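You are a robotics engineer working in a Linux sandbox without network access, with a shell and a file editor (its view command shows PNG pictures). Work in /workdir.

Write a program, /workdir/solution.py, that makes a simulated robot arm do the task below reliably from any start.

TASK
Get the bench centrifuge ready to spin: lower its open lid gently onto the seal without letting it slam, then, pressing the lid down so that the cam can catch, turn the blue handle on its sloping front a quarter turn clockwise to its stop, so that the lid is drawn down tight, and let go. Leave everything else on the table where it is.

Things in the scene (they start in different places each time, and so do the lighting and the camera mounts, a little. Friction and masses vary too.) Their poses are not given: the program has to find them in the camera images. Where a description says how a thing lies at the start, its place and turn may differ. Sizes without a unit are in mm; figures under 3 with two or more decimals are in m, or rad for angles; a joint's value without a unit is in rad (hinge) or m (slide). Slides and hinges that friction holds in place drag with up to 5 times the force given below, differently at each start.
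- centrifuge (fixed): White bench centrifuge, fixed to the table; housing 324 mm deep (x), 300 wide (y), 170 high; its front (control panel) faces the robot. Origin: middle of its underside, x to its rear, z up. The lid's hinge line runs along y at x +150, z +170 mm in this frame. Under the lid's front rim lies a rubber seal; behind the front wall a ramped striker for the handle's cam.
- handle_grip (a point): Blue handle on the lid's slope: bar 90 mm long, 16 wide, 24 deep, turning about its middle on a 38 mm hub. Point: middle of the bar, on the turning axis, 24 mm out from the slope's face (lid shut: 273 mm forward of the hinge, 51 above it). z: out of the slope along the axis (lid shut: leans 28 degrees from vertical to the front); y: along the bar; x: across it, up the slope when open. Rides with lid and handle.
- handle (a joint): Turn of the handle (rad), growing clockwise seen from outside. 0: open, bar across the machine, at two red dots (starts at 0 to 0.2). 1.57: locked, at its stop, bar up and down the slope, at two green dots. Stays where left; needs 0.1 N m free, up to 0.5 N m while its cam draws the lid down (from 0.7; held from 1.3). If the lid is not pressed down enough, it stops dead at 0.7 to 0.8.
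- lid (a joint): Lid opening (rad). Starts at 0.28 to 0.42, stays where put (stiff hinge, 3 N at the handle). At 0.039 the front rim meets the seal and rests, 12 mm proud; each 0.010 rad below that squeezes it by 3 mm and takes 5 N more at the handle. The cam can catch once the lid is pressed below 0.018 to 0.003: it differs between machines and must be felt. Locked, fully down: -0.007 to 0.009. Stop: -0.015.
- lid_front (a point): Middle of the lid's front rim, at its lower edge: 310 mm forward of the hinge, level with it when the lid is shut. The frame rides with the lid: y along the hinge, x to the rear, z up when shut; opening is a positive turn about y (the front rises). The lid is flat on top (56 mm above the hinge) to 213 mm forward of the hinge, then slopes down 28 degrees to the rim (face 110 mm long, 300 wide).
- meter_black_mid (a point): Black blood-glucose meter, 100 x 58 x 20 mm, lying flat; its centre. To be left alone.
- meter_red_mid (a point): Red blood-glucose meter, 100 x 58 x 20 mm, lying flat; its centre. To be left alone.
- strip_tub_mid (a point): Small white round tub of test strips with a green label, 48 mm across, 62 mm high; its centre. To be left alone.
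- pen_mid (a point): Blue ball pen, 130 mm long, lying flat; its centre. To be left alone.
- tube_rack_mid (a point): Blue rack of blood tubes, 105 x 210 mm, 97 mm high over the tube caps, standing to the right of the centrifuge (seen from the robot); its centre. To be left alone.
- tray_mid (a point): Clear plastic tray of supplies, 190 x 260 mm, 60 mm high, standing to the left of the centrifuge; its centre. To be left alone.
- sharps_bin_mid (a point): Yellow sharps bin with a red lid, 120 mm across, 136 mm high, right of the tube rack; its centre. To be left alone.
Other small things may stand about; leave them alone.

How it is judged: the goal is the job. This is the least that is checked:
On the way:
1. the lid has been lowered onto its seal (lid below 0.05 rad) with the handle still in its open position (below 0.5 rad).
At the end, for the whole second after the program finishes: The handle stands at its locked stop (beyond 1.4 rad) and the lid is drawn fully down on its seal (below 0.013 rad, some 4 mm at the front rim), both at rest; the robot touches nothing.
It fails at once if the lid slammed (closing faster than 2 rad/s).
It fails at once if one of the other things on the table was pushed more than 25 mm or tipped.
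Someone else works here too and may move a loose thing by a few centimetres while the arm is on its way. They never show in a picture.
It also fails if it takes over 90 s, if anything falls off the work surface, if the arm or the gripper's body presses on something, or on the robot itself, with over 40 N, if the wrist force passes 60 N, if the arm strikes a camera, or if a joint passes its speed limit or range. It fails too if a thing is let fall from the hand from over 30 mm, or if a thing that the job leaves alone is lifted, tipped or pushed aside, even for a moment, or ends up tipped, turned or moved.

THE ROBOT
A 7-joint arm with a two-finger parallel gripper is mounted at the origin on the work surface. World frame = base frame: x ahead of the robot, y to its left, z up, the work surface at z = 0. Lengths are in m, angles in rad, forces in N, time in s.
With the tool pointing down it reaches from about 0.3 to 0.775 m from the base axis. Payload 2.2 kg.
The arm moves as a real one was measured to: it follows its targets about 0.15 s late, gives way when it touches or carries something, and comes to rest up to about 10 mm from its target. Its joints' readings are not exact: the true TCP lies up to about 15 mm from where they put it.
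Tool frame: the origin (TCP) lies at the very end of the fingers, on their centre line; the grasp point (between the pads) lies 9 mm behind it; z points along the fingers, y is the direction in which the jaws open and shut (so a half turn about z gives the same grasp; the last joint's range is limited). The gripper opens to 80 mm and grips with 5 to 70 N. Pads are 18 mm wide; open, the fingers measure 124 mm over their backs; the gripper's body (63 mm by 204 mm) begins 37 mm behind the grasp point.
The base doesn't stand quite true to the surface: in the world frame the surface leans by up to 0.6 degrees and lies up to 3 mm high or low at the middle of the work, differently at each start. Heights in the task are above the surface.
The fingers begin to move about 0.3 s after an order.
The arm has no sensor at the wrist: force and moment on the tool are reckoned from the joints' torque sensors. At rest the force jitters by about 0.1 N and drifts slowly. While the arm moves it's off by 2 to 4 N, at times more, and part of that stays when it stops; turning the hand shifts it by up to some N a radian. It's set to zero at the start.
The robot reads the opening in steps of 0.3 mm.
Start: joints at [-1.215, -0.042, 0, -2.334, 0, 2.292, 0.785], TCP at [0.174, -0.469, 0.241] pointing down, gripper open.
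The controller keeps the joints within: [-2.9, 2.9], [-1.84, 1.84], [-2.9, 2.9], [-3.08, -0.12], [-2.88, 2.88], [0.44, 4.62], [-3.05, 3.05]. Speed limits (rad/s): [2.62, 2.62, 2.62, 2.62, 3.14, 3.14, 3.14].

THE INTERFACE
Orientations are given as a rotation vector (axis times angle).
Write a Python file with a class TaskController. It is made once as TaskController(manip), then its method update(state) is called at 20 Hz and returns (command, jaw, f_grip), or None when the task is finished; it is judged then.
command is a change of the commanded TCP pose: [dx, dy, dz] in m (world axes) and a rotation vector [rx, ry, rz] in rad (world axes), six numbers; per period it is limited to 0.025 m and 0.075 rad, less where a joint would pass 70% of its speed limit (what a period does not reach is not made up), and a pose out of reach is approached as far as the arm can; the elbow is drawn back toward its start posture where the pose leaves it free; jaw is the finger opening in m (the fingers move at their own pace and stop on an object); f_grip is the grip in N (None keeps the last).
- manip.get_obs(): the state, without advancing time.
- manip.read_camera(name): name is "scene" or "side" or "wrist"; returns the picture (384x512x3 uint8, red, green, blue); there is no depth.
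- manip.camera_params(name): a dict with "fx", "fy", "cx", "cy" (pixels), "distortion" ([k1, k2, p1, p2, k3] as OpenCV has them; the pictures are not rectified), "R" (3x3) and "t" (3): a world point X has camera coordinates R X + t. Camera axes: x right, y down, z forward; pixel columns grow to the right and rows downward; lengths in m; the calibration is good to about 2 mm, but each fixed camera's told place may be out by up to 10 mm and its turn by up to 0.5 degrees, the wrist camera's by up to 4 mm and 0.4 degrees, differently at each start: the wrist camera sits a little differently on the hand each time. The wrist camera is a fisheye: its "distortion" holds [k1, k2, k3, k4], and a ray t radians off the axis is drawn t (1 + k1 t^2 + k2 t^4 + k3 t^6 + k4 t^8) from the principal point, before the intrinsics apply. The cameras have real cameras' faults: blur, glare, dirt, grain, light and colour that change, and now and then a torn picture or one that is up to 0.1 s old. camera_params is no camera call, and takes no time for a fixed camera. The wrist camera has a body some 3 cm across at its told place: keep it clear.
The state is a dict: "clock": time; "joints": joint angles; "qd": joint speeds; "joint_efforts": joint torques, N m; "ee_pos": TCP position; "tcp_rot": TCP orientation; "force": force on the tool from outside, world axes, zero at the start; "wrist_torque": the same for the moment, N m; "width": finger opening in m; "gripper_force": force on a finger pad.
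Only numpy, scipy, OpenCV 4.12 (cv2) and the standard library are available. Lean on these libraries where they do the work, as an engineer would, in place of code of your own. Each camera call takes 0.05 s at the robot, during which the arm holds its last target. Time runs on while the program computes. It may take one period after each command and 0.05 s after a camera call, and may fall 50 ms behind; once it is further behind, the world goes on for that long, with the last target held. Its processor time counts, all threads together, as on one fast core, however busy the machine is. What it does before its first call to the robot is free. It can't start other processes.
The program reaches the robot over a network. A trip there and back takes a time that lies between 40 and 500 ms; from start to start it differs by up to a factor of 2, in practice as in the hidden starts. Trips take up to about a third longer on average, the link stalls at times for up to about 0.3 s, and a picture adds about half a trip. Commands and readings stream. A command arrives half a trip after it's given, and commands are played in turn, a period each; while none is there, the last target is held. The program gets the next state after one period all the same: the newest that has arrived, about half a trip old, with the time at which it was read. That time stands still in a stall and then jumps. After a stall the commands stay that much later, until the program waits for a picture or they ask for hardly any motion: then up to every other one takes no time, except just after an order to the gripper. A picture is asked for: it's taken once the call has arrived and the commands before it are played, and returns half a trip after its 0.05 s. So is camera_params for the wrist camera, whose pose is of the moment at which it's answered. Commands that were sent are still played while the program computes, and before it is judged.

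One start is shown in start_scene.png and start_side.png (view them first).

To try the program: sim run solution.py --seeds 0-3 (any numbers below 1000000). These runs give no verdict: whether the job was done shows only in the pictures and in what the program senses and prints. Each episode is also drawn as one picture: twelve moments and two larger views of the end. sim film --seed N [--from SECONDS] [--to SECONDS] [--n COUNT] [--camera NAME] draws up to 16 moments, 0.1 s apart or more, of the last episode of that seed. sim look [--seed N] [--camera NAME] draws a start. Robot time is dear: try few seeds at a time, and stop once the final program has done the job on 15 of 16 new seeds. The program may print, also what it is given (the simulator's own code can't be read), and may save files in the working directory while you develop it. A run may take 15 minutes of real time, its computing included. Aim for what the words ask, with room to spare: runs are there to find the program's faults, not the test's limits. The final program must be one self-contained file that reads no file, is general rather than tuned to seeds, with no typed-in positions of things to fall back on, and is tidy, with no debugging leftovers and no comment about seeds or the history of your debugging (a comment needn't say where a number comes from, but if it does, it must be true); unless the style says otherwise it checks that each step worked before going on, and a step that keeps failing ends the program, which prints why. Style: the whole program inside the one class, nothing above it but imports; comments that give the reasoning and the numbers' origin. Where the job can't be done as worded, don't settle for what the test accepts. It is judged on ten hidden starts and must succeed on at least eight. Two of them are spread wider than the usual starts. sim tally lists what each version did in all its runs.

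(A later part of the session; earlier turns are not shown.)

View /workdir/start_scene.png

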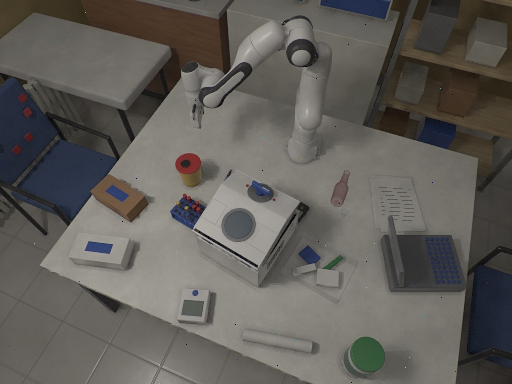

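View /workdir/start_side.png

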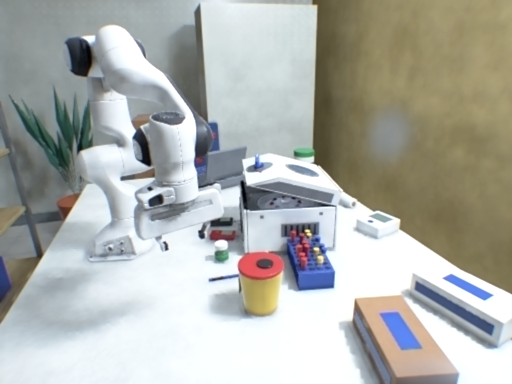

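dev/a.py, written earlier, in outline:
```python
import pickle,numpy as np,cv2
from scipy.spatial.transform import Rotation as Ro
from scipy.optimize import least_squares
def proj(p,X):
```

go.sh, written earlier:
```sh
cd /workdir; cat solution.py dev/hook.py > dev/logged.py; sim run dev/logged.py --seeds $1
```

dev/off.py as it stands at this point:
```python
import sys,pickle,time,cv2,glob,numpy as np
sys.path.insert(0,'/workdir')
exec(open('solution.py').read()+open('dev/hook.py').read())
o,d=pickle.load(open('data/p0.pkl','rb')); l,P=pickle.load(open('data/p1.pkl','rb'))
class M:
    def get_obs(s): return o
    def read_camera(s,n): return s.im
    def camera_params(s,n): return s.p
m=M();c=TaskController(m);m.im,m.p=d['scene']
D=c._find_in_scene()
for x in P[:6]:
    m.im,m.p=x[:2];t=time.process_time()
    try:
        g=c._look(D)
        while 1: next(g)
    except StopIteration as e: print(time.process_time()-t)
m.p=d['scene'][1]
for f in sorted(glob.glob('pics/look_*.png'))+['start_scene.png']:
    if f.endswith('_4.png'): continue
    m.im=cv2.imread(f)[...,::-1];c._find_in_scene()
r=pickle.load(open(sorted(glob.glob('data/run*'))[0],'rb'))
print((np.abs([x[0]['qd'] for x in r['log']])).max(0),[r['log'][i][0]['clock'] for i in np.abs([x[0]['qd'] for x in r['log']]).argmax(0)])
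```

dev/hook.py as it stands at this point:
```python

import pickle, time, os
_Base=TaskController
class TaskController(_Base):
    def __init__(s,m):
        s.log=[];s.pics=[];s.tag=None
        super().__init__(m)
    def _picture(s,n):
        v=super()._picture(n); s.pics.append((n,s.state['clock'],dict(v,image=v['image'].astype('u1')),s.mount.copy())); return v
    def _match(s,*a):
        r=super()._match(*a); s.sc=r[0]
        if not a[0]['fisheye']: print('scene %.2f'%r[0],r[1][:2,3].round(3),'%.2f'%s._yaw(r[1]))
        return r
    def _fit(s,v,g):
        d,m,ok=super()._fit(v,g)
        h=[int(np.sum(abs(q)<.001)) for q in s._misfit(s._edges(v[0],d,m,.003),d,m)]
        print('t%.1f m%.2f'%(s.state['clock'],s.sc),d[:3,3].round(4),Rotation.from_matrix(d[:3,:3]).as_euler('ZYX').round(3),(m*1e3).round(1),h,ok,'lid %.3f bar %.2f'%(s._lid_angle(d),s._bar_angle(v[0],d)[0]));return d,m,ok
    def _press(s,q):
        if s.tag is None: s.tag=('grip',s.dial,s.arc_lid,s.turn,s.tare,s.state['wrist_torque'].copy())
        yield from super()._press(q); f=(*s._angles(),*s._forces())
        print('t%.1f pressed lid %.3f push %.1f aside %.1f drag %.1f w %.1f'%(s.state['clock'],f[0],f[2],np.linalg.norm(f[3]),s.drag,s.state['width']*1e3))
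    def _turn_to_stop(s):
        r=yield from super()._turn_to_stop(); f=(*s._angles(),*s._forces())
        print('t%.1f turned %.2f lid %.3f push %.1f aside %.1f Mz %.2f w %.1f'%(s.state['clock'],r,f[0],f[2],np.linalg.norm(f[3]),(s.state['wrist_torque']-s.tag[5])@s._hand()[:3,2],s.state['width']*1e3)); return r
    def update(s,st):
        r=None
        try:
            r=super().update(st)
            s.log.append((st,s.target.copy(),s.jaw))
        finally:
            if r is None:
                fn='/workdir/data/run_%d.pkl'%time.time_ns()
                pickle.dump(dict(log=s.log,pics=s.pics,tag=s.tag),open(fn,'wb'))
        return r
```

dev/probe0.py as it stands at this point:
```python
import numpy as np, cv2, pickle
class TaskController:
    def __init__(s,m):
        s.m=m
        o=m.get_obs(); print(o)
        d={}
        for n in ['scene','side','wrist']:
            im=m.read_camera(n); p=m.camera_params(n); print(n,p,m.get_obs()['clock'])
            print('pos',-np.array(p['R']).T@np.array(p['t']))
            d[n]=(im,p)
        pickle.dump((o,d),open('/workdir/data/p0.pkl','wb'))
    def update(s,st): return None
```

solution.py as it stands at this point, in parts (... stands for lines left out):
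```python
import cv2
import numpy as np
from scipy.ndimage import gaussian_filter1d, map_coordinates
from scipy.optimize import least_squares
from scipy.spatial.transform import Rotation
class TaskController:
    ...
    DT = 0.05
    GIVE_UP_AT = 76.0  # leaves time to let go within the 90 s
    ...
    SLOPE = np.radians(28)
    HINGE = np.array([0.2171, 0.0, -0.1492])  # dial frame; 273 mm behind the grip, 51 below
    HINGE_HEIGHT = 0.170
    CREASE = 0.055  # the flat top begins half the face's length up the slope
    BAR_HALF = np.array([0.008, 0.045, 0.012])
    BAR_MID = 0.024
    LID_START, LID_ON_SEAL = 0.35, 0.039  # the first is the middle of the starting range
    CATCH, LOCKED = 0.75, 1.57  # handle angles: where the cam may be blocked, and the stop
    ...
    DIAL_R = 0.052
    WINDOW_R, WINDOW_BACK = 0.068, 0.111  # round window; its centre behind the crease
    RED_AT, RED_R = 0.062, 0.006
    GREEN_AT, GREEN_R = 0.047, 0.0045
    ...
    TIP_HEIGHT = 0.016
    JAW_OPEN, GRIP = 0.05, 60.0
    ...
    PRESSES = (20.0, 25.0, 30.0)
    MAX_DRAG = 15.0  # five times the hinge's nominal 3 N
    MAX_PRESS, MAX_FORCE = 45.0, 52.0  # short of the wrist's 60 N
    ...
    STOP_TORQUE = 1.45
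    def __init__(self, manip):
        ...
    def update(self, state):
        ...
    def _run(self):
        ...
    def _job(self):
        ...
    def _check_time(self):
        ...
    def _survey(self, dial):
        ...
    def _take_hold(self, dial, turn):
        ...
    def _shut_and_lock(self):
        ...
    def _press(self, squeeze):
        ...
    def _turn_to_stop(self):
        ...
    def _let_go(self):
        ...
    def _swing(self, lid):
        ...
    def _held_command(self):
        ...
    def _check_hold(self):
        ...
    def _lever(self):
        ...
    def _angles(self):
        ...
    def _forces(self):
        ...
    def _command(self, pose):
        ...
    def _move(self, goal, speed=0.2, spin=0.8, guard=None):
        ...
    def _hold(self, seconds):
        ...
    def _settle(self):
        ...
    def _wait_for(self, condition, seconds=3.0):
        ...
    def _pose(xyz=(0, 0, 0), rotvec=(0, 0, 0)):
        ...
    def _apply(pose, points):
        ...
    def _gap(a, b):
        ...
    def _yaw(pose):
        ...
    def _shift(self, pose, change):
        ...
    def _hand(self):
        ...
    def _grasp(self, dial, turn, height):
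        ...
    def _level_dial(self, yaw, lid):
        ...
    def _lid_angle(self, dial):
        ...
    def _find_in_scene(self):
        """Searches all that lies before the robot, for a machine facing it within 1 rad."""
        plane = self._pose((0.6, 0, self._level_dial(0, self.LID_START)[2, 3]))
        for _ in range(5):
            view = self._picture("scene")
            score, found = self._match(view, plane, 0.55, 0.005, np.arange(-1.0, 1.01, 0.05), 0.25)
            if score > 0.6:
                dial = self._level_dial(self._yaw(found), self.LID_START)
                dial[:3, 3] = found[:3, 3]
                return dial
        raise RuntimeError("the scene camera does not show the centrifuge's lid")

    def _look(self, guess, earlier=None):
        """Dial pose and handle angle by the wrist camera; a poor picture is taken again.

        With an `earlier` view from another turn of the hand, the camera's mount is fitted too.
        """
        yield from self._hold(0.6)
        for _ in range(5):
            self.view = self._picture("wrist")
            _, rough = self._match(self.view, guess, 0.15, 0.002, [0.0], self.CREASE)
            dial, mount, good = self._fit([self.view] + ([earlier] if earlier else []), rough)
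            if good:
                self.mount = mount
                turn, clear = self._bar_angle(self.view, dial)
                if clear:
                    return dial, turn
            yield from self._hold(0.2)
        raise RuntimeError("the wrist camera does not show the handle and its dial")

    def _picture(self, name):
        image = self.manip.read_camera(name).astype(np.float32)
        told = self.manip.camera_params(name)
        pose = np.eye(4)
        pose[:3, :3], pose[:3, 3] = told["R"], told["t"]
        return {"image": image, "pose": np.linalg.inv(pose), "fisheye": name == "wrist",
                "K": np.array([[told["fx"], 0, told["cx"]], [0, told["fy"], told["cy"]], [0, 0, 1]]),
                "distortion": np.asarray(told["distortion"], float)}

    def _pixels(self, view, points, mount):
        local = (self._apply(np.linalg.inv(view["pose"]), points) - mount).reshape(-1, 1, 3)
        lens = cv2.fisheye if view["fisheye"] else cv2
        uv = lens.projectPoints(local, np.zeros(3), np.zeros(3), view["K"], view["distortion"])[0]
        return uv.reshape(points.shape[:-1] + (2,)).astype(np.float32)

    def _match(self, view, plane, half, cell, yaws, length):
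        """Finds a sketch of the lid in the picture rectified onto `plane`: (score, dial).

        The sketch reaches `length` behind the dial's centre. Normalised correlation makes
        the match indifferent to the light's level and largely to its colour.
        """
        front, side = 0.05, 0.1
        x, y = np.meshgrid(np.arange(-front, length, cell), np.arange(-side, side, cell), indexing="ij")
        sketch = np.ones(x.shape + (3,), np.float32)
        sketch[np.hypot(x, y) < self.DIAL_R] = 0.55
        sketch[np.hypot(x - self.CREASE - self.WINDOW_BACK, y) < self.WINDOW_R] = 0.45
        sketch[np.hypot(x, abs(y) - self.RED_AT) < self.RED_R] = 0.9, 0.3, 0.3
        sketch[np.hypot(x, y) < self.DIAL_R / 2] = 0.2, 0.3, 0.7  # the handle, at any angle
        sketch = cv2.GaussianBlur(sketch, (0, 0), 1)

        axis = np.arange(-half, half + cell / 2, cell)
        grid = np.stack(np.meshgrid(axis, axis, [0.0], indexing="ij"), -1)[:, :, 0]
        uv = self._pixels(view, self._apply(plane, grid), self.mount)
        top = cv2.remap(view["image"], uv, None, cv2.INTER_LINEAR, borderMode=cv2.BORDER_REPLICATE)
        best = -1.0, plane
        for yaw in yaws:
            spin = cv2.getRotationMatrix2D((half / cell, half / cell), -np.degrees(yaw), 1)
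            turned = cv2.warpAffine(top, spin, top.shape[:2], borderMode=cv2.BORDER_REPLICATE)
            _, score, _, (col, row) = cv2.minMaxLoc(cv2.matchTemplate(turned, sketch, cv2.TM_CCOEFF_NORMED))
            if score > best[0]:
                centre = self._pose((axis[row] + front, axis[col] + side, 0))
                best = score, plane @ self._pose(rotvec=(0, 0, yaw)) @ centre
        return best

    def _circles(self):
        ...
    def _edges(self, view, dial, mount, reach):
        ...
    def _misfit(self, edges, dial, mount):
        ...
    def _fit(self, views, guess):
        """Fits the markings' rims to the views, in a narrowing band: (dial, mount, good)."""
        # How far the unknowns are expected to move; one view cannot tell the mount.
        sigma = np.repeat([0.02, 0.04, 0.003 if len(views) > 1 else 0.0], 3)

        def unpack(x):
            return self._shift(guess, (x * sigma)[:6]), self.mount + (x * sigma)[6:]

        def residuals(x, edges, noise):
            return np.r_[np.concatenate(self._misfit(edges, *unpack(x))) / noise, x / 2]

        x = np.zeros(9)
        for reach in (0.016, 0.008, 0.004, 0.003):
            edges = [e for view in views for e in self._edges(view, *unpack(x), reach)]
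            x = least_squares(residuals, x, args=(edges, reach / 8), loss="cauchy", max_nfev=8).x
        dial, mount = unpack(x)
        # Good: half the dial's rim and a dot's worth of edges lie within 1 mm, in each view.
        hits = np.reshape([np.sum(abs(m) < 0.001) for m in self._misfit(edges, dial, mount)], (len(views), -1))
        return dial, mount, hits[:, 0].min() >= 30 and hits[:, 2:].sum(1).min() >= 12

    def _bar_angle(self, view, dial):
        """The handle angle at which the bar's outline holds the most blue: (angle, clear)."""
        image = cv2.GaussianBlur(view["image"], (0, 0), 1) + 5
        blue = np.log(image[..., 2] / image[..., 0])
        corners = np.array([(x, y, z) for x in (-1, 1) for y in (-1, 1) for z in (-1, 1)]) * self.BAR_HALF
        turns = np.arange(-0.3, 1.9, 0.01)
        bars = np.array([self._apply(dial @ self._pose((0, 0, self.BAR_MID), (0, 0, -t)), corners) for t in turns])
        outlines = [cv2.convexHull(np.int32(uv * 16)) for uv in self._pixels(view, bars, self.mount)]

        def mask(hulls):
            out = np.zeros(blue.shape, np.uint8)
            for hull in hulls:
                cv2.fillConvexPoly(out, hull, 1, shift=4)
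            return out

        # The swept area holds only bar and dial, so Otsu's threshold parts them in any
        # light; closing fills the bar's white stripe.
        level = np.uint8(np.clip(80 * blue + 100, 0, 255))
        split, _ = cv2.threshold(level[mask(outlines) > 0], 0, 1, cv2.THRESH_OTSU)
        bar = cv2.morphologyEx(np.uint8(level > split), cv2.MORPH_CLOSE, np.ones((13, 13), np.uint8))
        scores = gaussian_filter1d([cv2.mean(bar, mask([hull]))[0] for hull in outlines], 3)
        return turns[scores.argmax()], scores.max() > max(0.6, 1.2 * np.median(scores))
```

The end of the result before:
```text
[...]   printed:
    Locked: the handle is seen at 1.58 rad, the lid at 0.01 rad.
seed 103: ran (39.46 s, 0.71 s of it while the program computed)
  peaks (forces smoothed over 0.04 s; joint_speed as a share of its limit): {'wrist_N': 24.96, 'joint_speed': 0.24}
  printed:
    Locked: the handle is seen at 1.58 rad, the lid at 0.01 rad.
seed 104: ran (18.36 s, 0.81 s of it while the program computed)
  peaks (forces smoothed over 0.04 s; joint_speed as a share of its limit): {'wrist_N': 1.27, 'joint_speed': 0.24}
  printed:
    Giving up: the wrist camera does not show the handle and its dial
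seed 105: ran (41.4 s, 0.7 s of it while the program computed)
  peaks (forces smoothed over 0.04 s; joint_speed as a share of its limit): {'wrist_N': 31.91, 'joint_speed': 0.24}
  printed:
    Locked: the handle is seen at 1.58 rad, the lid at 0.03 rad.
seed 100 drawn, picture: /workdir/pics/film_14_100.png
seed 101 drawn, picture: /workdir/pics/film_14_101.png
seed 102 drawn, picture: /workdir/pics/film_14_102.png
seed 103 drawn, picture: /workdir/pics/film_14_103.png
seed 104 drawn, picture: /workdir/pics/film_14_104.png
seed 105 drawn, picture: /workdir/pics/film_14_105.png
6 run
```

```bash
cd /workdir; sh dev/go.sh 104; cat > dev/pics.py <<'E'
import sys,pickle,glob,numpy as np,cv2
d=pickle.load(open(sorted(glob.glob('data/run_*.pkl'))[int(sys.argv[1])],'rb'))
ims=[p[2]['image'] for p in d['pics']][:6];ims+=[0*ims[0]]*(-len(ims)%3)
cv2.imwrite('data/v.png',np.vstack([np.hstack(ims[i:i+3]) for i in range(0,len(ims),3)])[...,::-1])
E
python3 dev/pics.py -1
```

View /workdir/data/v.png

```text
seed 104: ran (18.36 s, 0.81 s of it while the program computed)
  peaks (forces smoothed over 0.04 s; joint_speed as a share of its limit): {'wrist_N': 1.27, 'joint_speed': 0.24}
  printed:
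    scene 0.93 [ 0.479 -0.114] -0.05
    t5.4 m0.86 [ 0.4727 -0.1307  0.2823] [-0.072 -0.181 -0.036] [0. 0. 0.] [57, 25, 12, 12, 12, 12] True lid 0.317 bar 0.08
    t9.8 m0.82 [ 0.4766 -0.1322  0.283 ] [-0.075 -0.199 -0.041] [ 1.3 -3.9 -1.2] [56, 54, 8, 9, 12, 10] True lid 0.310 bar 0.10
    t12.0 m0.41 [ 0.5575 -0.1054  0.3268] [-0.08   0.088  0.029] [ 1.3 -3.9 -1.2] [25, 6, 0, 0, 0, 0] False lid 0.551 bar -0.30
    t13.0 m0.42 [ 0.5611 -0.1075  0.3235] [-0.087  0.09   0.017] [ 1.3 -3.9 -1.2] [23, 9, 0, 0, 0, 0] False lid 0.544 bar -0.30
    t14.0 m0.44 [ 0.5478 -0.0942  0.3299] [-0.119 -0.013 -0.092] [ 1.3 -3.9 -1.2] [21, 5, 0, 0, 0, 0] False lid 0.508 bar 0.61
    t14.9 m0.42 [ 0.5456 -0.0885  0.3328] [-0.143  0.009 -0.16 ] [ 1.3 -3.9 -1.2] [19, 8, 0, 0, 0, 0] False lid 0.525 bar 0.80
    t15.8 m0.41 [ 0.5494 -0.093   0.3287] [-0.145 -0.012 -0.131] [ 1.3 -3.9 -1.2] [23, 5, 0, 0, 0, 0] False lid 0.505 bar 0.70
    Giving up: the wrist camera does not show the handle and its dial
seed 104 drawn, picture: /workdir/pics/film_15_104.png
1 run
```

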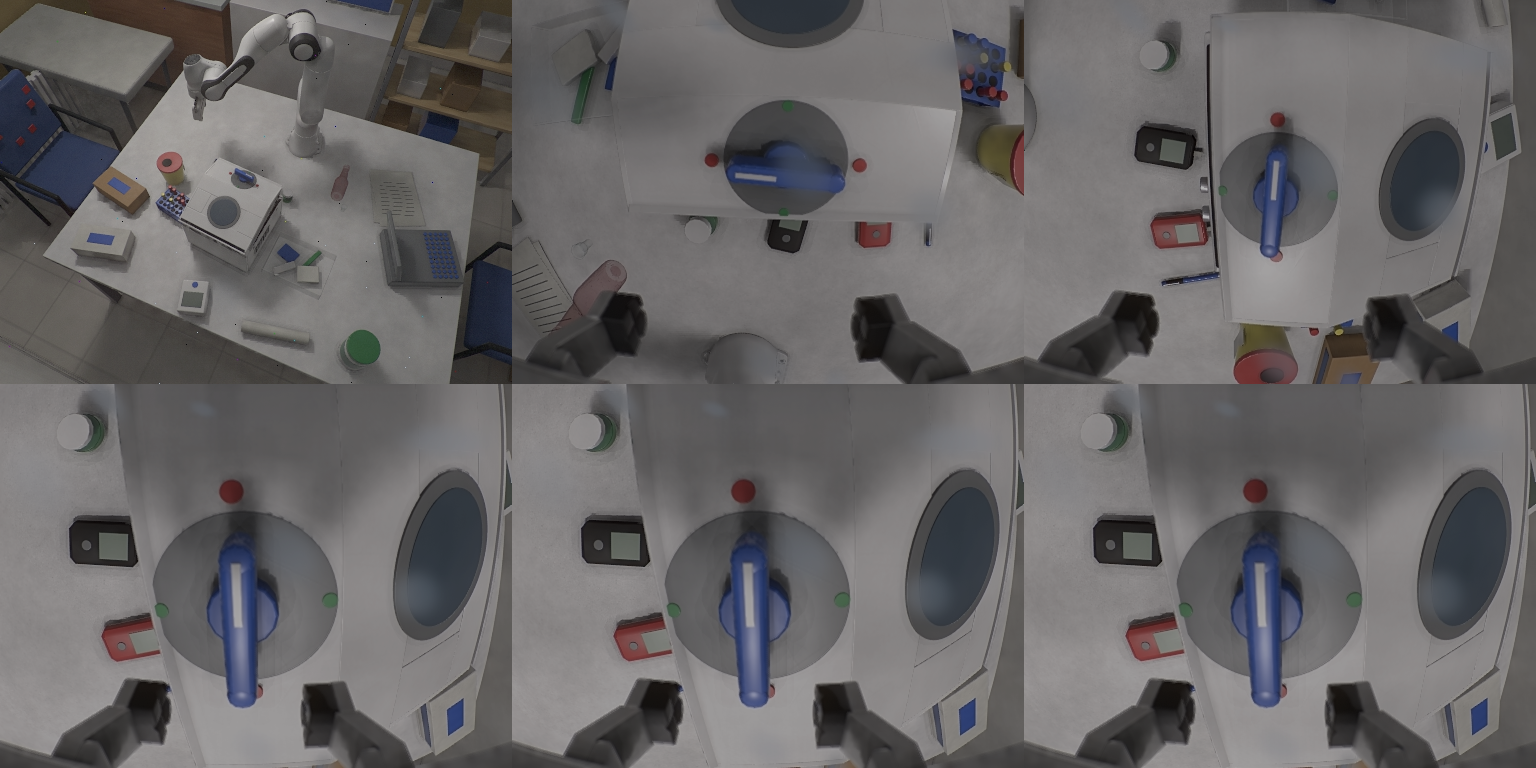

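```bash
cd /workdir; python3 - <<'E'
s=open('solution.py').read()
def rep(a,b):
    global s
    assert s.count(a)==1,a
    s=s.replace(a,b)
def block(a,b,new):
    global s
    i=s.index(a);j=s.index(b,i);s=s[:i]+new+s[j:]
block("    def _look(","    def _picture(",'''    def _look(self, guess, earlier=None):
        """Dial pose and handle angle by the wrist camera.

        With an `earlier` view from another turn of the hand, the camera's mount is fitted
        too. A poor picture is taken again from a little aside, which moves glare and dirt.
        """
        spot = self.target
        for step in ((0, 0, 0), (0, 0.025, -0.02), (0, -0.025, -0.02), (-0.03, 0, -0.04), (0.03, 0, -0.04)):
            if any(step):
                yield from self._move(spot @ self._pose(step))
            yield from self._hold(0.6)
            self.view = self._picture("wrist")
            views = [self.view] + ([earlier] if earlier else [])
            # Glare can mislead the sketch and the guess can be far out, so both are tried.
            _, rough = self._match(self.view, guess, 0.04, 0.002, [0.0], self.CREASE)
            support, dial, mount = max((self._fit(views, start) for start in (guess, rough)), key=lambda fit: fit[0])
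            if support >= 55:  # of 168 edge points; a clear view has over 100
                self.mount = mount
                turn, clear = self._bar_angle(self.view, dial)
                if clear:
                    return dial, turn
        raise RuntimeError("the wrist camera does not show the handle and its dial")

''')
rep("self._match(view, plane, 0.55, 0.005,","self._match(view, plane, 0.4, 0.005,")
rep("def _match(self, view, plane, half, cell, yaws, length):","def _match(self, view, plane, slack, cell, yaws, length):")
rep('''        The sketch reaches `length` behind the dial's centre. Normalised correlation makes
        the match indifferent to the light's level and largely to its colour.
''','''        The dial is sought within `slack` of the plane's origin, and the sketch reaches
        `length` behind it. Normalised correlation makes the match indifferent to the
        light's level and largely to its colour.
''')
rep('''        axis = np.arange(-half, half + cell / 2, cell)
''','''        half = slack + max(length, side)
        axis = np.arange(-half, half + cell / 2, cell)
''')
rep('''            _, score, _, (col, row) = cv2.minMaxLoc(cv2.matchTemplate(turned, sketch, cv2.TM_CCOEFF_NORMED))
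''','''            scores = cv2.matchTemplate(turned, sketch, cv2.TM_CCOEFF_NORMED)
            near = np.hypot(axis[:scores.shape[0], None] + front, axis[:scores.shape[1]] + side) <= slack
            _, score, _, (col, row) = cv2.minMaxLoc(scores, np.uint8(near))
''')
rep('''"""Fits the markings' rims to the views, in a narrowing band: (dial, mount, good)."""''','''"""Fits the markings' rims to the views, in a narrowing band: (support, dial, mount).

        Support counts the edge points within 1 mm of their rim, in the worst view. Grey
        rims are easily mistaken, so without a coloured dot's worth of them there is none.
        """''')
block("        # Good: half","    def _bar_angle(",'''        hits = np.reshape([np.sum(abs(m) < 0.001) for m in self._misfit(edges, dial, mount)], (len(views), -1))
        return np.min(hits.sum(1) * (hits[:, 2:].sum(1) >= 12)), dial, mount

''')
rep('''"""Searches all that lies before the robot, for a machine facing it within 1 rad."""
        plane = self._pose((0.6, 0,''','''"""Searches the arm's reach ahead of the base, for a machine facing it within 1 rad."""
        plane = self._pose((0.55, 0,''')
open('solution.py','w').write(s)
h=open('dev/hook.py').read().replace("d,m,ok=super()._fit","ok,d,m=super()._fit").replace("return d,m,ok","return ok,d,m")
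open('dev/hook.py','w').write(h)
E
cat > dev/off2.py <<'E'
import sys,pickle,time,cv2,glob,numpy as np
sys.path.insert(0,'/workdir')
from solution import TaskController as T
o,_=pickle.load(open('data/p0.pkl','rb'))
class M:
    def get_obs(s): return o
rng=np.random.default_rng(0)
def look(c,v,g,e=None):
    n=[0]
    def pic(_):
        n[0]+=1
        if n[0]>1: raise RuntimeError
        return v
    c._picture=pic;G=c._look(g,e)
    try:
        while 1: next(G)
    except StopIteration as x: return x.value
    except RuntimeError: return None
def spoil(v,ctr):
    im=v['image'].copy();yy,xx=np.mgrid[:384,:512]
    for k in range(2):
        p=ctr+rng.normal(0,50,2);w=rng.uniform(.4,.9)*np.exp(-((xx-p[0])**2+(yy-p[1])**2)/2/rng.uniform(15,60)**2)[...,None]
        im=im*(1-w)+w*rng.choice([40,120,230])
    im=cv2.GaussianBlur(im,(0,0),rng.uniform(.3,1.5))*rng.uniform(.6,1.3)*rng.uniform(.85,1.15,3)+rng.normal(0,3,im.shape)
    return dict(v,image=np.clip(im,0,255).astype('f4'))
for f in sorted(glob.glob('data/run_*.pkl')):
    P=[dict(p[2],image=p[2]['image'].astype('f4')) for p in pickle.load(open(f,'rb'))['pics']]
    c=T(M());c._picture=lambda n:P[0];D0=c._find_in_scene()
    uv=c._pixels(P[0],D0[None,:3,3],c.mount)[0];es=[]
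    for k in range(6):
        v=spoil(P[0],uv);c._picture=lambda n:v
        try: es.append(round(np.linalg.norm(c._find_in_scene()[:3,3]-D0[:3,3])*1e3))
        except RuntimeError: es.append(None)
    print('scene',es)
    g=D0
    for i in (1,2,3):
        e=P[1] if i==2 else None;m0=c.mount.copy();t=time.process_time()
        D,tn=look(c,P[i],g,e);t=time.process_time()-t;m1=c.mount.copy();out=[]
        for k in range(8):
            c.mount=m0;r=look(c,spoil(P[i],c._pixels(P[i],D[None,:3,3],m1)[0]),c._shift(g,np.r_[rng.normal(0,.008 if i==1 else .003,3),rng.normal(0,.02,3)]),e)
            out.append('--' if r is None else '%.1f/%.2f/%.2f'%(np.linalg.norm(r[0][:3,3]-D[:3,3])*1e3,np.linalg.norm(c._gap(D,r[0])[3:]),r[1]-tn))
        c.mount=m1;g=D;print(i,'%.2fs %.2f'%(t,tn),*out)
E
python3 dev/off2.py
```

```text
scene [323, 327, 6, 0, 6, 5]
1 0.18s 0.14 0.3/0.01/-0.02 0.3/0.01/0.01 0.5/0.01/-0.02 0.1/0.00/0.00 0.2/0.00/0.00 0.2/0.01/0.00 0.2/0.01/-0.03 0.3/0.01/0.03
2 0.25s 0.13 -- -- 0.0/0.00/0.01 0.1/0.00/-0.03 0.1/0.00/-0.03 -- 0.2/0.00/-0.01 0.1/0.00/0.01
3 0.16s 0.15 0.1/0.00/-0.01 0.2/0.00/0.00 0.1/0.00/-0.02 -- -- 0.1/0.00/-0.02 0.2/0.00/-0.02 0.1/0.00/-0.02
scene [296, 6, 4, 7, 4, 5]
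1 0.17s 0.03 0.4/0.01/-0.01 0.3/0.01/0.02 0.5/0.02/-0.01 -- 0.3/0.01/0.01 0.1/0.00/-0.01 0.4/0.01/0.00 11.7/0.24/0.13
2 0.26s 0.04 0.1/0.00/0.00 0.2/0.00/-0.01 0.1/0.00/0.00 0.1/0.00/0.00 0.3/0.00/0.00 0.1/0.00/0.00 0.0/0.00/-0.01 0.2/0.00/0.01
3 0.16s 0.04 0.2/0.00/0.00 -- 0.1/0.00/0.01 0.2/0.00/0.00 -- 0.3/0.00/0.03 -- --
scene [324, 0, 9, 7, 317, 196]
1 0.16s 0.09 0.1/0.01/0.00 0.1/0.01/-0.02 0.1/0.00/0.00 0.1/0.01/0.00 0.1/0.00/-0.01 0.3/0.00/0.02 -- 0.1/0.01/-0.02
2 0.30s 0.07 0.1/0.00/0.02 0.1/0.00/0.00 -- 0.5/0.03/0.03 -- 0.2/0.00/0.00 0.1/0.00/0.02 0.1/0.01/0.01
3 0.17s 0.10 -- -- 0.7/0.01/0.00 0.1/0.00/0.01 0.6/0.00/0.01 0.2/0.00/0.00 0.5/0.00/0.01 0.1/0.00/-0.01
scene [0, 0, 5, 0, 496, 5]
1 0.14s 0.12 0.4/0.01/0.01 0.3/0.02/0.00 -- -- -- -- -- --
2 0.26s 0.11 0.4/0.01/0.05 0.1/0.00/0.02 0.1/0.00/0.01 0.3/0.00/0.01 0.1/0.00/0.00 0.2/0.00/0.04 0.4/0.00/0.03 --
3 0.16s 0.12 0.5/0.00/0.02 0.2/0.00/0.00 0.1/0.00/0.01 -- -- -- 0.2/0.01/0.02 --
scene [None, 3, 5, 14, 7, 3]
1 0.15s 0.21 0.2/0.01/0.03 0.3/0.01/-0.01 0.3/0.01/-0.02 0.1/0.01/-0.02 -- 0.1/0.01/0.00 0.1/0.01/0.01 0.4/0.01/0.00
2 0.28s 0.20 -- 0.2/0.01/0.00 -- -- 0.7/0.03/0.00 0.1/0.00/0.00 -- 0.2/0.00/0.00
3 0.17s 0.20 -- 0.2/0.00/0.00 -- -- 0.1/0.00/0.00 0.1/0.00/-0.01 0.0/0.00/0.00 0.1/0.00/0.01
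scene [7, 15, 5, 0, 9, 7]
1 0.15s 0.21 -- -- 0.5/0.00/-0.01 0.6/0.02/0.00 0.4/0.01/-0.01 0.4/0.02/-0.01 0.4/0.01/0.00 0.2/0.00/0.00
2 0.27s 0.20 0.1/0.00/0.00 0.3/0.01/0.00 0.2/0.00/-0.01 0.1/0.00/-0.02 0.5/0.03/0.00 0.1/0.00/-0.01 0.2/0.01/-0.01 0.1/0.00/-0.01
3 0.17s 0.20 -- 0.0/0.00/0.01 0.2/0.00/0.02 -- -- -- 0.2/0.00/0.01 0.1/0.00/0.01
scene [0, 0, 5, 0, 5, 0]
1 0.16s 0.08 -- 0.1/0.00/-0.01 -- -- 0.5/0.01/0.01 0.3/0.01/0.01 0.1/0.01/0.00 0.5/0.00/0.01
2 0.24s 0.09 0.1/0.00/0.00 0.2/0.00/0.00 0.1/0.00/0.00 0.1/0.00/0.00 0.2/0.00/0.00 0.1/0.00/0.00 0.0/0.00/0.00 --
3 0.17s 0.09 0.1/0.00/0.02 0.1/0.00/-0.01 0.2/0.00/0.00 0.3/0.00/0.00 0.1/0.00/0.00 -- 0.1/0.00/0.00 0.1/0.00/-0.01
```

```bash
cd /workdir; cp solution.py dev/before.py; python3 - <<'E'
s=open('solution.py').read()
def rep(a,b):
    global s
    assert s.count(a)==1,a
    s=s.replace(a,b)
rep('''        `length` behind it. Normalised correlation makes the match indifferent to the
        light's level and largely to its colour.
        """
''','''        `length` behind it. Brightness and blueness are correlated separately, so both must
        agree, and by local contrast, so the light, haze and soft shadows count for little.
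        """
        def contrast(image):
            log = np.log(cv2.GaussianBlur(image, (0, 0), 1) + 10)
            layers = cv2.merge([log.mean(2), log[..., 2] - log[..., 0]])
            return layers - cv2.GaussianBlur(layers, (0, 0), 0.025 / cell)

''')
rep("        sketch = cv2.GaussianBlur(sketch, (0, 0), 1)\n","        sketch = cv2.split(contrast(150 * sketch))\n")
rep("< self.WINDOW_R] = 0.45","< self.WINDOW_R] = 0.4, 0.45, 0.5")
rep('''        top = cv2.remap(view["image"], uv, None, cv2.INTER_LINEAR, borderMode=cv2.BORDER_REPLICATE)''','''        top = contrast(cv2.remap(view["image"], uv, None, cv2.INTER_LINEAR, borderMode=cv2.BORDER_REPLICATE))''')
rep('''            scores = cv2.matchTemplate(turned, sketch, cv2.TM_CCOEFF_NORMED)
''','''            scores = np.mean([cv2.matchTemplate(layer, wanted, cv2.TM_CCOEFF_NORMED)
                              for layer, wanted in zip(cv2.split(turned), sketch)], 0)
''')
open('solution.py','w').write(s)
E
cat > dev/off3.py <<'E'
exec(open('dev/off2.py').read().split('for f in sorted')[0])
sys.path.insert(0,'/workdir/dev')
from before import TaskController as T0
v0=pickle.load(open(sorted(glob.glob('data/run_*.pkl'))[0],'rb'))['pics'][0][2]
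for TT in (T0,T):
  rng=np.random.default_rng(1)
  c=TT(M());pl=c._pose((.55,0,.288));Y=np.arange(-1,1.01,.05);tr=[];fa=[];sp=[];yw=[]
  for f in sorted(glob.glob('pics/look_*.png')):
    if f.endswith('_4.png'): continue
    v=dict(v0,image=cv2.imread(f)[...,::-1].astype('f4'));t=time.process_time();s,D=c._match(v,pl,.4,.005,Y,.25);t=time.process_time()-t;tr.append(s);yw.append(c._yaw(D))
    uv=c._pixels(v,c._apply(D,np.array([[0,0,0],[.16,0,0.]])),c.mount);im=v['image'].copy()
    cv2.line(im,tuple(map(int,uv[0])),tuple(map(int,uv[1])),(130,130,130),50);fa.append(c._match(dict(v,image=im),pl,.4,.005,Y,.25)[0])
    for k in range(2):
        s2,E=c._match(spoil(v,uv[0]),pl,.4,.005,Y,.25);sp.append((s2,np.linalg.norm(E[:3,3]-D[:3,3])<.03))
  print(t,'true',np.round(tr,2),'\nyaw',np.round(yw,2),'\nfalse',np.round(fa,2),'\nspoiled wrong',[round(a,2) for a,b in sp if not b],'min right',np.sort([a for a,b in sp if b])[:5].round(2))
E
python3 dev/off3.py
```

```text
0.42818712400000436 true [0.93 0.93 0.92 0.91 0.83 0.89 0.91 0.89 0.89 0.92 0.93 0.93 0.79 0.91
 0.86 0.86 0.92 0.9  0.92 0.88 0.93 0.95 0.82] 
yaw [ 0.25 -0.05 -0.1   0.   -0.15 -0.35  0.15 -0.15 -0.2   0.1  -0.25 -0.15
 -0.1  -0.1  -0.2  -0.1  -0.4   0.15 -0.05 -0.05  0.5   0.4   0.2 ] 
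false [0.71 0.64 0.57 0.76 0.66 0.7  0.65 0.76 0.65 0.68 0.72 0.73 0.58 0.72
 0.64 0.58 0.62 0.67 0.71 0.76 0.56 0.57 0.65] 
spoiled wrong [0.61, 0.59, 0.79, 0.59, 0.64, 0.69, 0.77, 0.77] min right [0.57 0.62 0.69 0.69 0.7 ]
0.12850426800000037 true [0.7  0.74 0.72 0.71 0.68 0.71 0.53 0.71 0.67 0.76 0.73 0.59 0.73 0.73
 0.71 0.73 0.69 0.68 0.7  0.71 0.76 0.76 0.74] 
yaw [ 0.25  0.   -0.1   0.   -0.15 -0.35 -0.6  -0.1  -0.2   0.1  -0.25 -0.15
 -0.1  -0.1  -0.15 -0.1  -0.4   0.1  -0.05 -0.05  0.55  0.4   0.2 ] 
false [0.52 0.55 0.55 0.58 0.52 0.56 0.48 0.54 0.53 0.55 0.55 0.52 0.55 0.54
 0.56 0.56 0.54 0.53 0.53 0.54 0.59 0.55 0.58] 
spoiled wrong [0.53, 0.51] min right [0.55 0.59 0.62 0.62 0.62]
```

```bash
cd /workdir; cat > dev/off4.py <<'E'
exec(open('dev/off2.py').read().split('for f in sorted')[0])
v0=pickle.load(open(sorted(glob.glob('data/run_*.pkl'))[0],'rb'))['pics'][0][2]
c=T(M());pl=c._pose((.55,0,.288));Y=np.arange(-1,1.01,.05)
F=[f for f in sorted(glob.glob('pics/look_*.png')) if not f.endswith('_4.png')];out=[]
for i in (6,11,12,0):
    v=dict(v0,image=cv2.imread(F[i])[...,::-1].astype('f4'));s,D=c._match(v,pl,.4,.005,Y,.25)
    uv=c._pixels(v,c._apply(D,np.array([[0,0,0],[.16,0,0.]])),c.mount);im=v['image'].copy()
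    cv2.line(im,tuple(map(int,uv[0])),tuple(map(int,uv[1])),(130,130,130),50);s,E=c._match(dict(v,image=im),pl,.4,.005,Y,.25)
    im=v['image'].astype('u1').copy()
    for X,col in((D,(0,255,0)),(E,(255,0,0))):
        uv=c._pixels(v,c._apply(X,np.array([[0,0,0],[.16,0,0.]])),c.mount);cv2.arrowedLine(im,tuple(map(int,uv[0])),tuple(map(int,uv[1])),col,1)
    out.append(cv2.resize(im[110:330,110:400],None,fx=2.5,fy=2.5))
cv2.imwrite('data/v.png',np.vstack([np.hstack(out[:2]),np.hstack(out[2:])])[...,::-1])
E
python3 dev/off4.py
```

View /workdir/data/v.png

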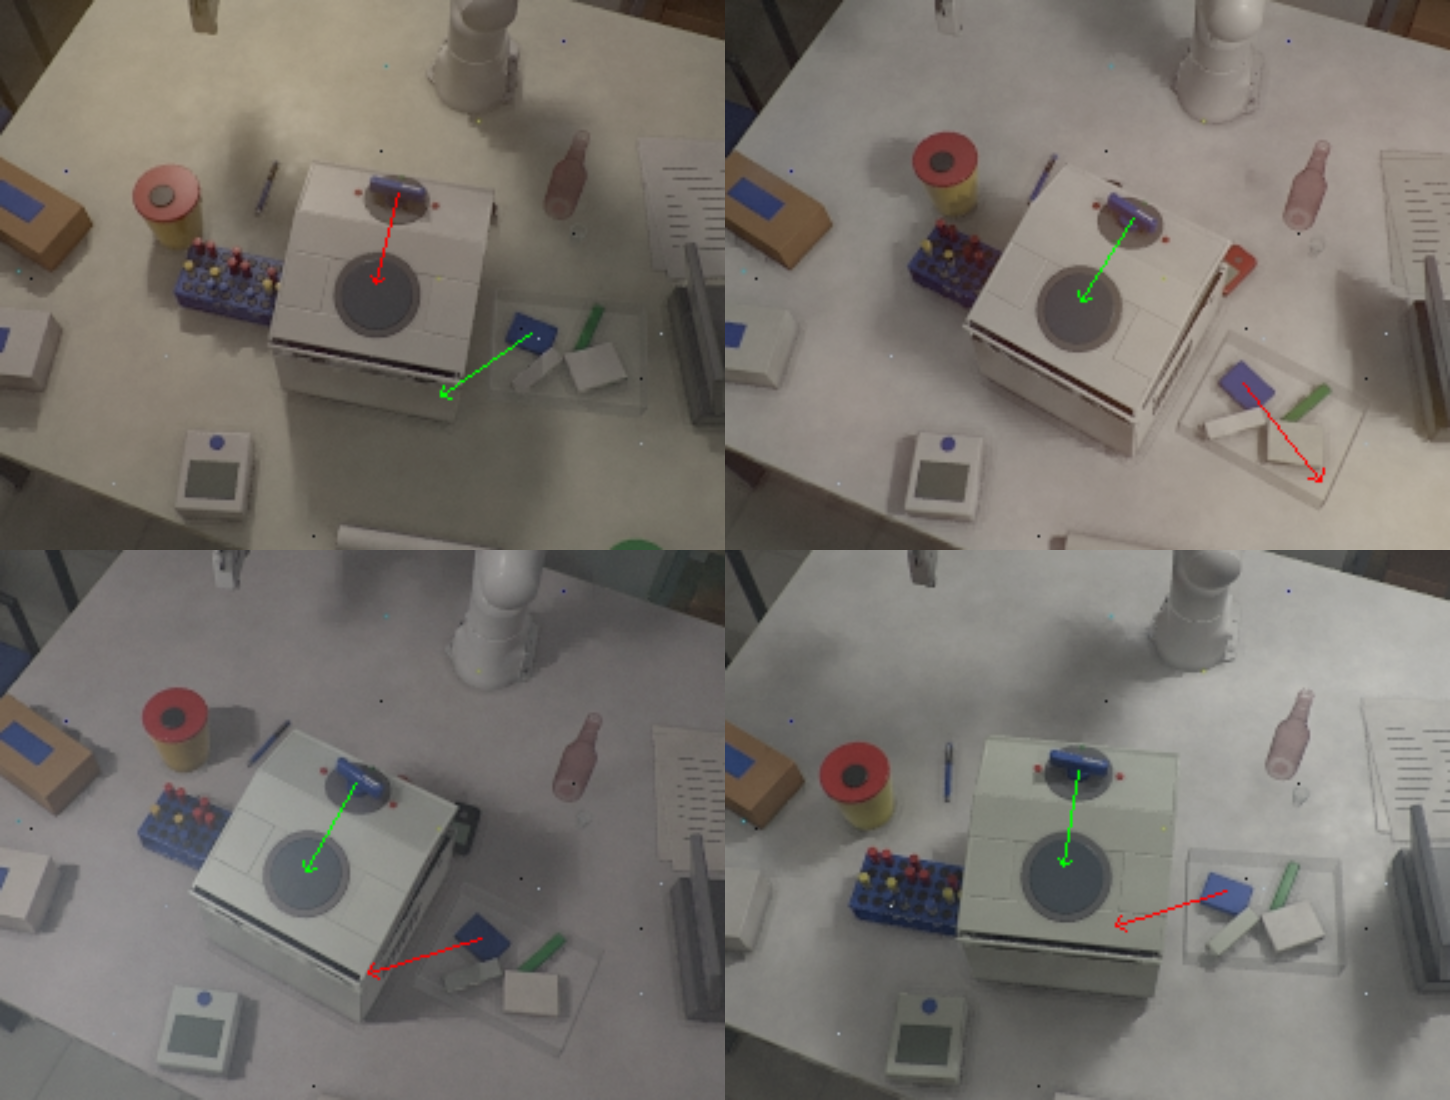

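```bash
cd /workdir; python3 - <<'E'
s=open('solution.py').read()
def rep(a,b):
    global s
    assert s.count(a)==1,a
    s=s.replace(a,b)
def block(a,b,new):
    global s
    i=s.index(a);j=s.index(b,i);s=s[:i]+new+s[j:]
block("        `length` behind it. Brightness","        half = slack",'''        `length` behind it. Only local contrast in brightness is compared: haze and soft
        shadows then count for little, and other blue things do not attract the match.
        """
        def contrast(grey):
            log = np.log(cv2.GaussianBlur(grey, (0, 0), 1) + 10)
            return log - cv2.GaussianBlur(log, (0, 0), 0.025 / cell)

        front, side = 0.05, 0.1
        x, y = np.meshgrid(np.arange(-front, length, cell), np.arange(-side, side, cell), indexing="ij")
        sketch = np.full(x.shape, 150, np.float32)
        sketch[np.hypot(x, y) < self.DIAL_R] = 85
        sketch[np.hypot(x - self.CREASE - self.WINDOW_BACK, y) < self.WINDOW_R] = 70
        sketch[np.hypot(x, abs(y) - self.RED_AT) < self.RED_R] = 70
        sketch[np.hypot(x, y) < self.DIAL_R / 2] = 60  # the handle, at any angle
        sketch = contrast(sketch)

''')
rep('cv2.remap(view["image"], uv,','cv2.remap(view["image"].mean(2), uv,')
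block("            scores = np.mean([","            near =","            scores = cv2.matchTemplate(turned, sketch, cv2.TM_CCOEFF_NORMED)\n")
open('solution.py','w').write(s)
E
sed -i 's/for TT in (T0,T)/for TT in (T,)/' dev/off3.py; python3 dev/off3.py
cat > dev/off5.py <<'E'
exec(open('dev/off2.py').read().replace("for f in sorted(glob",'''_f,_b=T._fit,T._bar_angle;W=[]
def ff(s,*a): r=_f(s,*a);W.append(int(r[0]));return r
def bb(s,*a): r=_b(s,*a);W.append('b%.2f'%r[0]);return r
T._fit,T._bar_angle=ff,bb
for f in sorted(glob''').replace("c.mount=m0;r=","W.clear();c.mount=m0;r=").replace("'--' if","str(W) if"))
E
python3 dev/off5.py
```

```text
0.0971954919999991 true [0.84 0.87 0.87 0.82 0.8  0.81 0.87 0.84 0.82 0.86 0.85 0.86 0.81 0.81
 0.76 0.83 0.79 0.86 0.84 0.81 0.87 0.88 0.88] 
yaw [ 0.25 -0.05 -0.1   0.   -0.2  -0.3   0.15 -0.15 -0.2   0.1  -0.25 -0.1
 -0.1  -0.1  -0.2  -0.1  -0.4   0.1  -0.05 -0.05  0.5   0.4   0.2 ] 
false [0.5  0.62 0.53 0.56 0.49 0.51 0.43 0.58 0.49 0.52 0.54 0.51 0.54 0.45
 0.55 0.5  0.47 0.62 0.6  0.55 0.46 0.46 0.49] 
spoiled wrong [] min right [0.66 0.74 0.74 0.76 0.76]
scene [7, 6, 0, 0, 0, 6]
1 0.21s 0.14 0.3/0.02/-0.03 0.3/0.01/0.01 0.6/0.00/-0.02 0.1/0.00/0.00 0.2/0.00/0.00 0.2/0.01/0.00 0.8/0.03/-0.04 0.3/0.01/0.03
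2 0.30s 0.13 [130, 128, 'b0.12'] [128, 0, 'b0.14'] 0.0/0.00/0.01 0.1/0.00/-0.03 0.1/0.00/-0.03 [105, 0, 'b0.15'] 0.2/0.00/-0.01 0.1/0.00/0.01
3 0.17s 0.15 0.2/0.00/-0.01 0.2/0.00/0.00 0.1/0.01/-0.02 [142, 0, 'b0.16'] [139, 0, 'b0.14'] 0.1/0.00/-0.02 0.2/0.00/-0.02 0.1/0.00/-0.02
scene [0, 0, 0, 0, 0, 0]
1 0.19s 0.04 0.4/0.01/-0.02 0.2/0.00/0.01 0.4/0.01/-0.02 0.2/0.01/-0.03 0.2/0.01/0.00 0.1/0.01/-0.02 0.2/0.00/-0.01 0.1/0.00/0.01
2 0.29s 0.04 0.1/0.00/0.00 0.2/0.00/-0.01 0.1/0.00/0.00 0.1/0.00/0.00 0.4/0.00/0.00 0.2/0.00/0.00 0.1/0.00/-0.01 0.1/0.00/0.01
3 0.16s 0.04 0.2/0.00/0.00 [124, 0, 'b0.02'] 0.1/0.00/0.01 0.1/0.00/0.00 [130, 0, 'b0.07'] 0.2/0.00/0.03 [117, 123, 'b0.10'] [120, 120, 'b0.07']
scene [10, 0, 0, 5, 0, 7]
1 0.16s 0.09 0.2/0.01/0.00 0.2/0.01/-0.02 0.1/0.00/0.00 0.1/0.01/0.00 0.1/0.00/-0.01 0.2/0.01/0.02 [120, 118, 'b0.12'] 0.1/0.01/-0.02
2 0.29s 0.08 0.5/0.03/0.01 0.5/0.03/-0.01 [116, 116, 'b0.06'] 0.5/0.03/-0.01 [114, 114, 'b0.07'] 0.4/0.02/0.00 0.5/0.03/0.01 0.4/0.03/0.00
3 0.17s 0.10 [121, 0, 'b0.13'] [128, 0, 'b0.10'] 0.5/0.01/0.00 0.1/0.00/0.01 0.6/0.00/0.01 0.1/0.00/0.00 0.4/0.00/0.00 0.1/0.00/-0.01
scene [0, 0, 0, 0, 0, 0]
1 0.17s 0.12 0.4/0.01/0.01 0.3/0.02/0.00 [24, 0] [0, 0] [0, 107, 'b0.10'] [0, 106, 'b0.12'] [0, 0] [0, 23]
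2 0.27s 0.11 0.4/0.01/0.05 0.1/0.00/0.02 0.1/0.00/0.01 0.3/0.00/0.01 0.1/0.00/0.00 0.2/0.00/0.04 0.4/0.00/0.03 [122, 0, 'b0.13']
3 0.16s 0.12 0.6/0.00/0.02 0.2/0.00/0.00 0.1/0.00/0.01 [148, 143, 'b0.12'] [140, 139, 'b0.12'] [143, 0, 'b0.13'] 0.2/0.01/0.02 [143, 144, 'b0.12']
scene [9, 4, 0, 0, 0, 0]
1 0.16s 0.21 0.1/0.00/0.02 0.1/0.01/-0.01 [35, 0] 0.2/0.00/-0.01 [0, 115, 'b0.19'] 0.2/0.01/0.00 0.3/0.01/0.01 0.3/0.02/0.00
2 0.27s 0.20 [124, 125, 'b0.21'] 0.2/0.01/0.00 [124, 124, 'b0.21'] [99, 108, 'b0.23'] 0.2/0.01/0.00 0.0/0.00/0.00 [105, 124, 'b0.22'] 0.1/0.00/0.00
3 0.14s 0.20 [132, 0, 'b0.19'] 0.1/0.00/0.00 [131, 0, 'b0.23'] [133, 24, 'b0.19'] 0.1/0.00/0.00 0.1/0.00/-0.01 0.0/0.00/0.00 0.1/0.00/0.01
scene [0, 4, 9, 0, 0, 9]
1 0.15s 0.21 [24, 122, 'b0.19'] [110, 108, 'b0.19'] 0.3/0.01/-0.01 0.4/0.02/0.00 [22, 0] 0.3/0.02/-0.01 0.2/0.01/0.00 [0, 0]
2 0.27s 0.20 0.1/0.00/0.00 0.3/0.01/0.00 0.2/0.00/-0.01 0.1/0.00/-0.02 0.0/0.00/-0.01 0.1/0.00/-0.01 0.2/0.00/-0.01 0.1/0.00/-0.01
3 0.16s 0.20 [139, 137, 'b0.20'] 0.0/0.00/0.01 0.1/0.00/0.02 [133, 136, 'b0.19'] [138, 134, 'b0.18'] [143, 0, 'b0.24'] 0.2/0.00/0.01 0.1/0.00/0.01
scene [0, 0, 0, 0, 0, 0]
1 0.17s 0.08 [106, 103, 'b0.08'] 0.1/0.00/0.00 0.1/0.00/0.00 [111, 110, 'b0.08'] 0.6/0.01/0.02 0.4/0.00/0.00 0.1/0.01/-0.01 0.5/0.00/0.01
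2 0.25s 0.09 0.1/0.00/0.00 0.1/0.00/0.00 0.1/0.00/0.00 0.1/0.00/0.00 0.2/0.00/0.00 0.1/0.00/0.00 0.0/0.00/0.00 [120, 117, 'b0.10']
3 0.16s 0.09 0.1/0.00/0.02 0.1/0.00/-0.01 0.1/0.00/0.00 0.3/0.00/0.00 0.0/0.00/0.00 [142, 0, 'b0.08'] 0.1/0.00/0.00 0.1/0.00/-0.01
```

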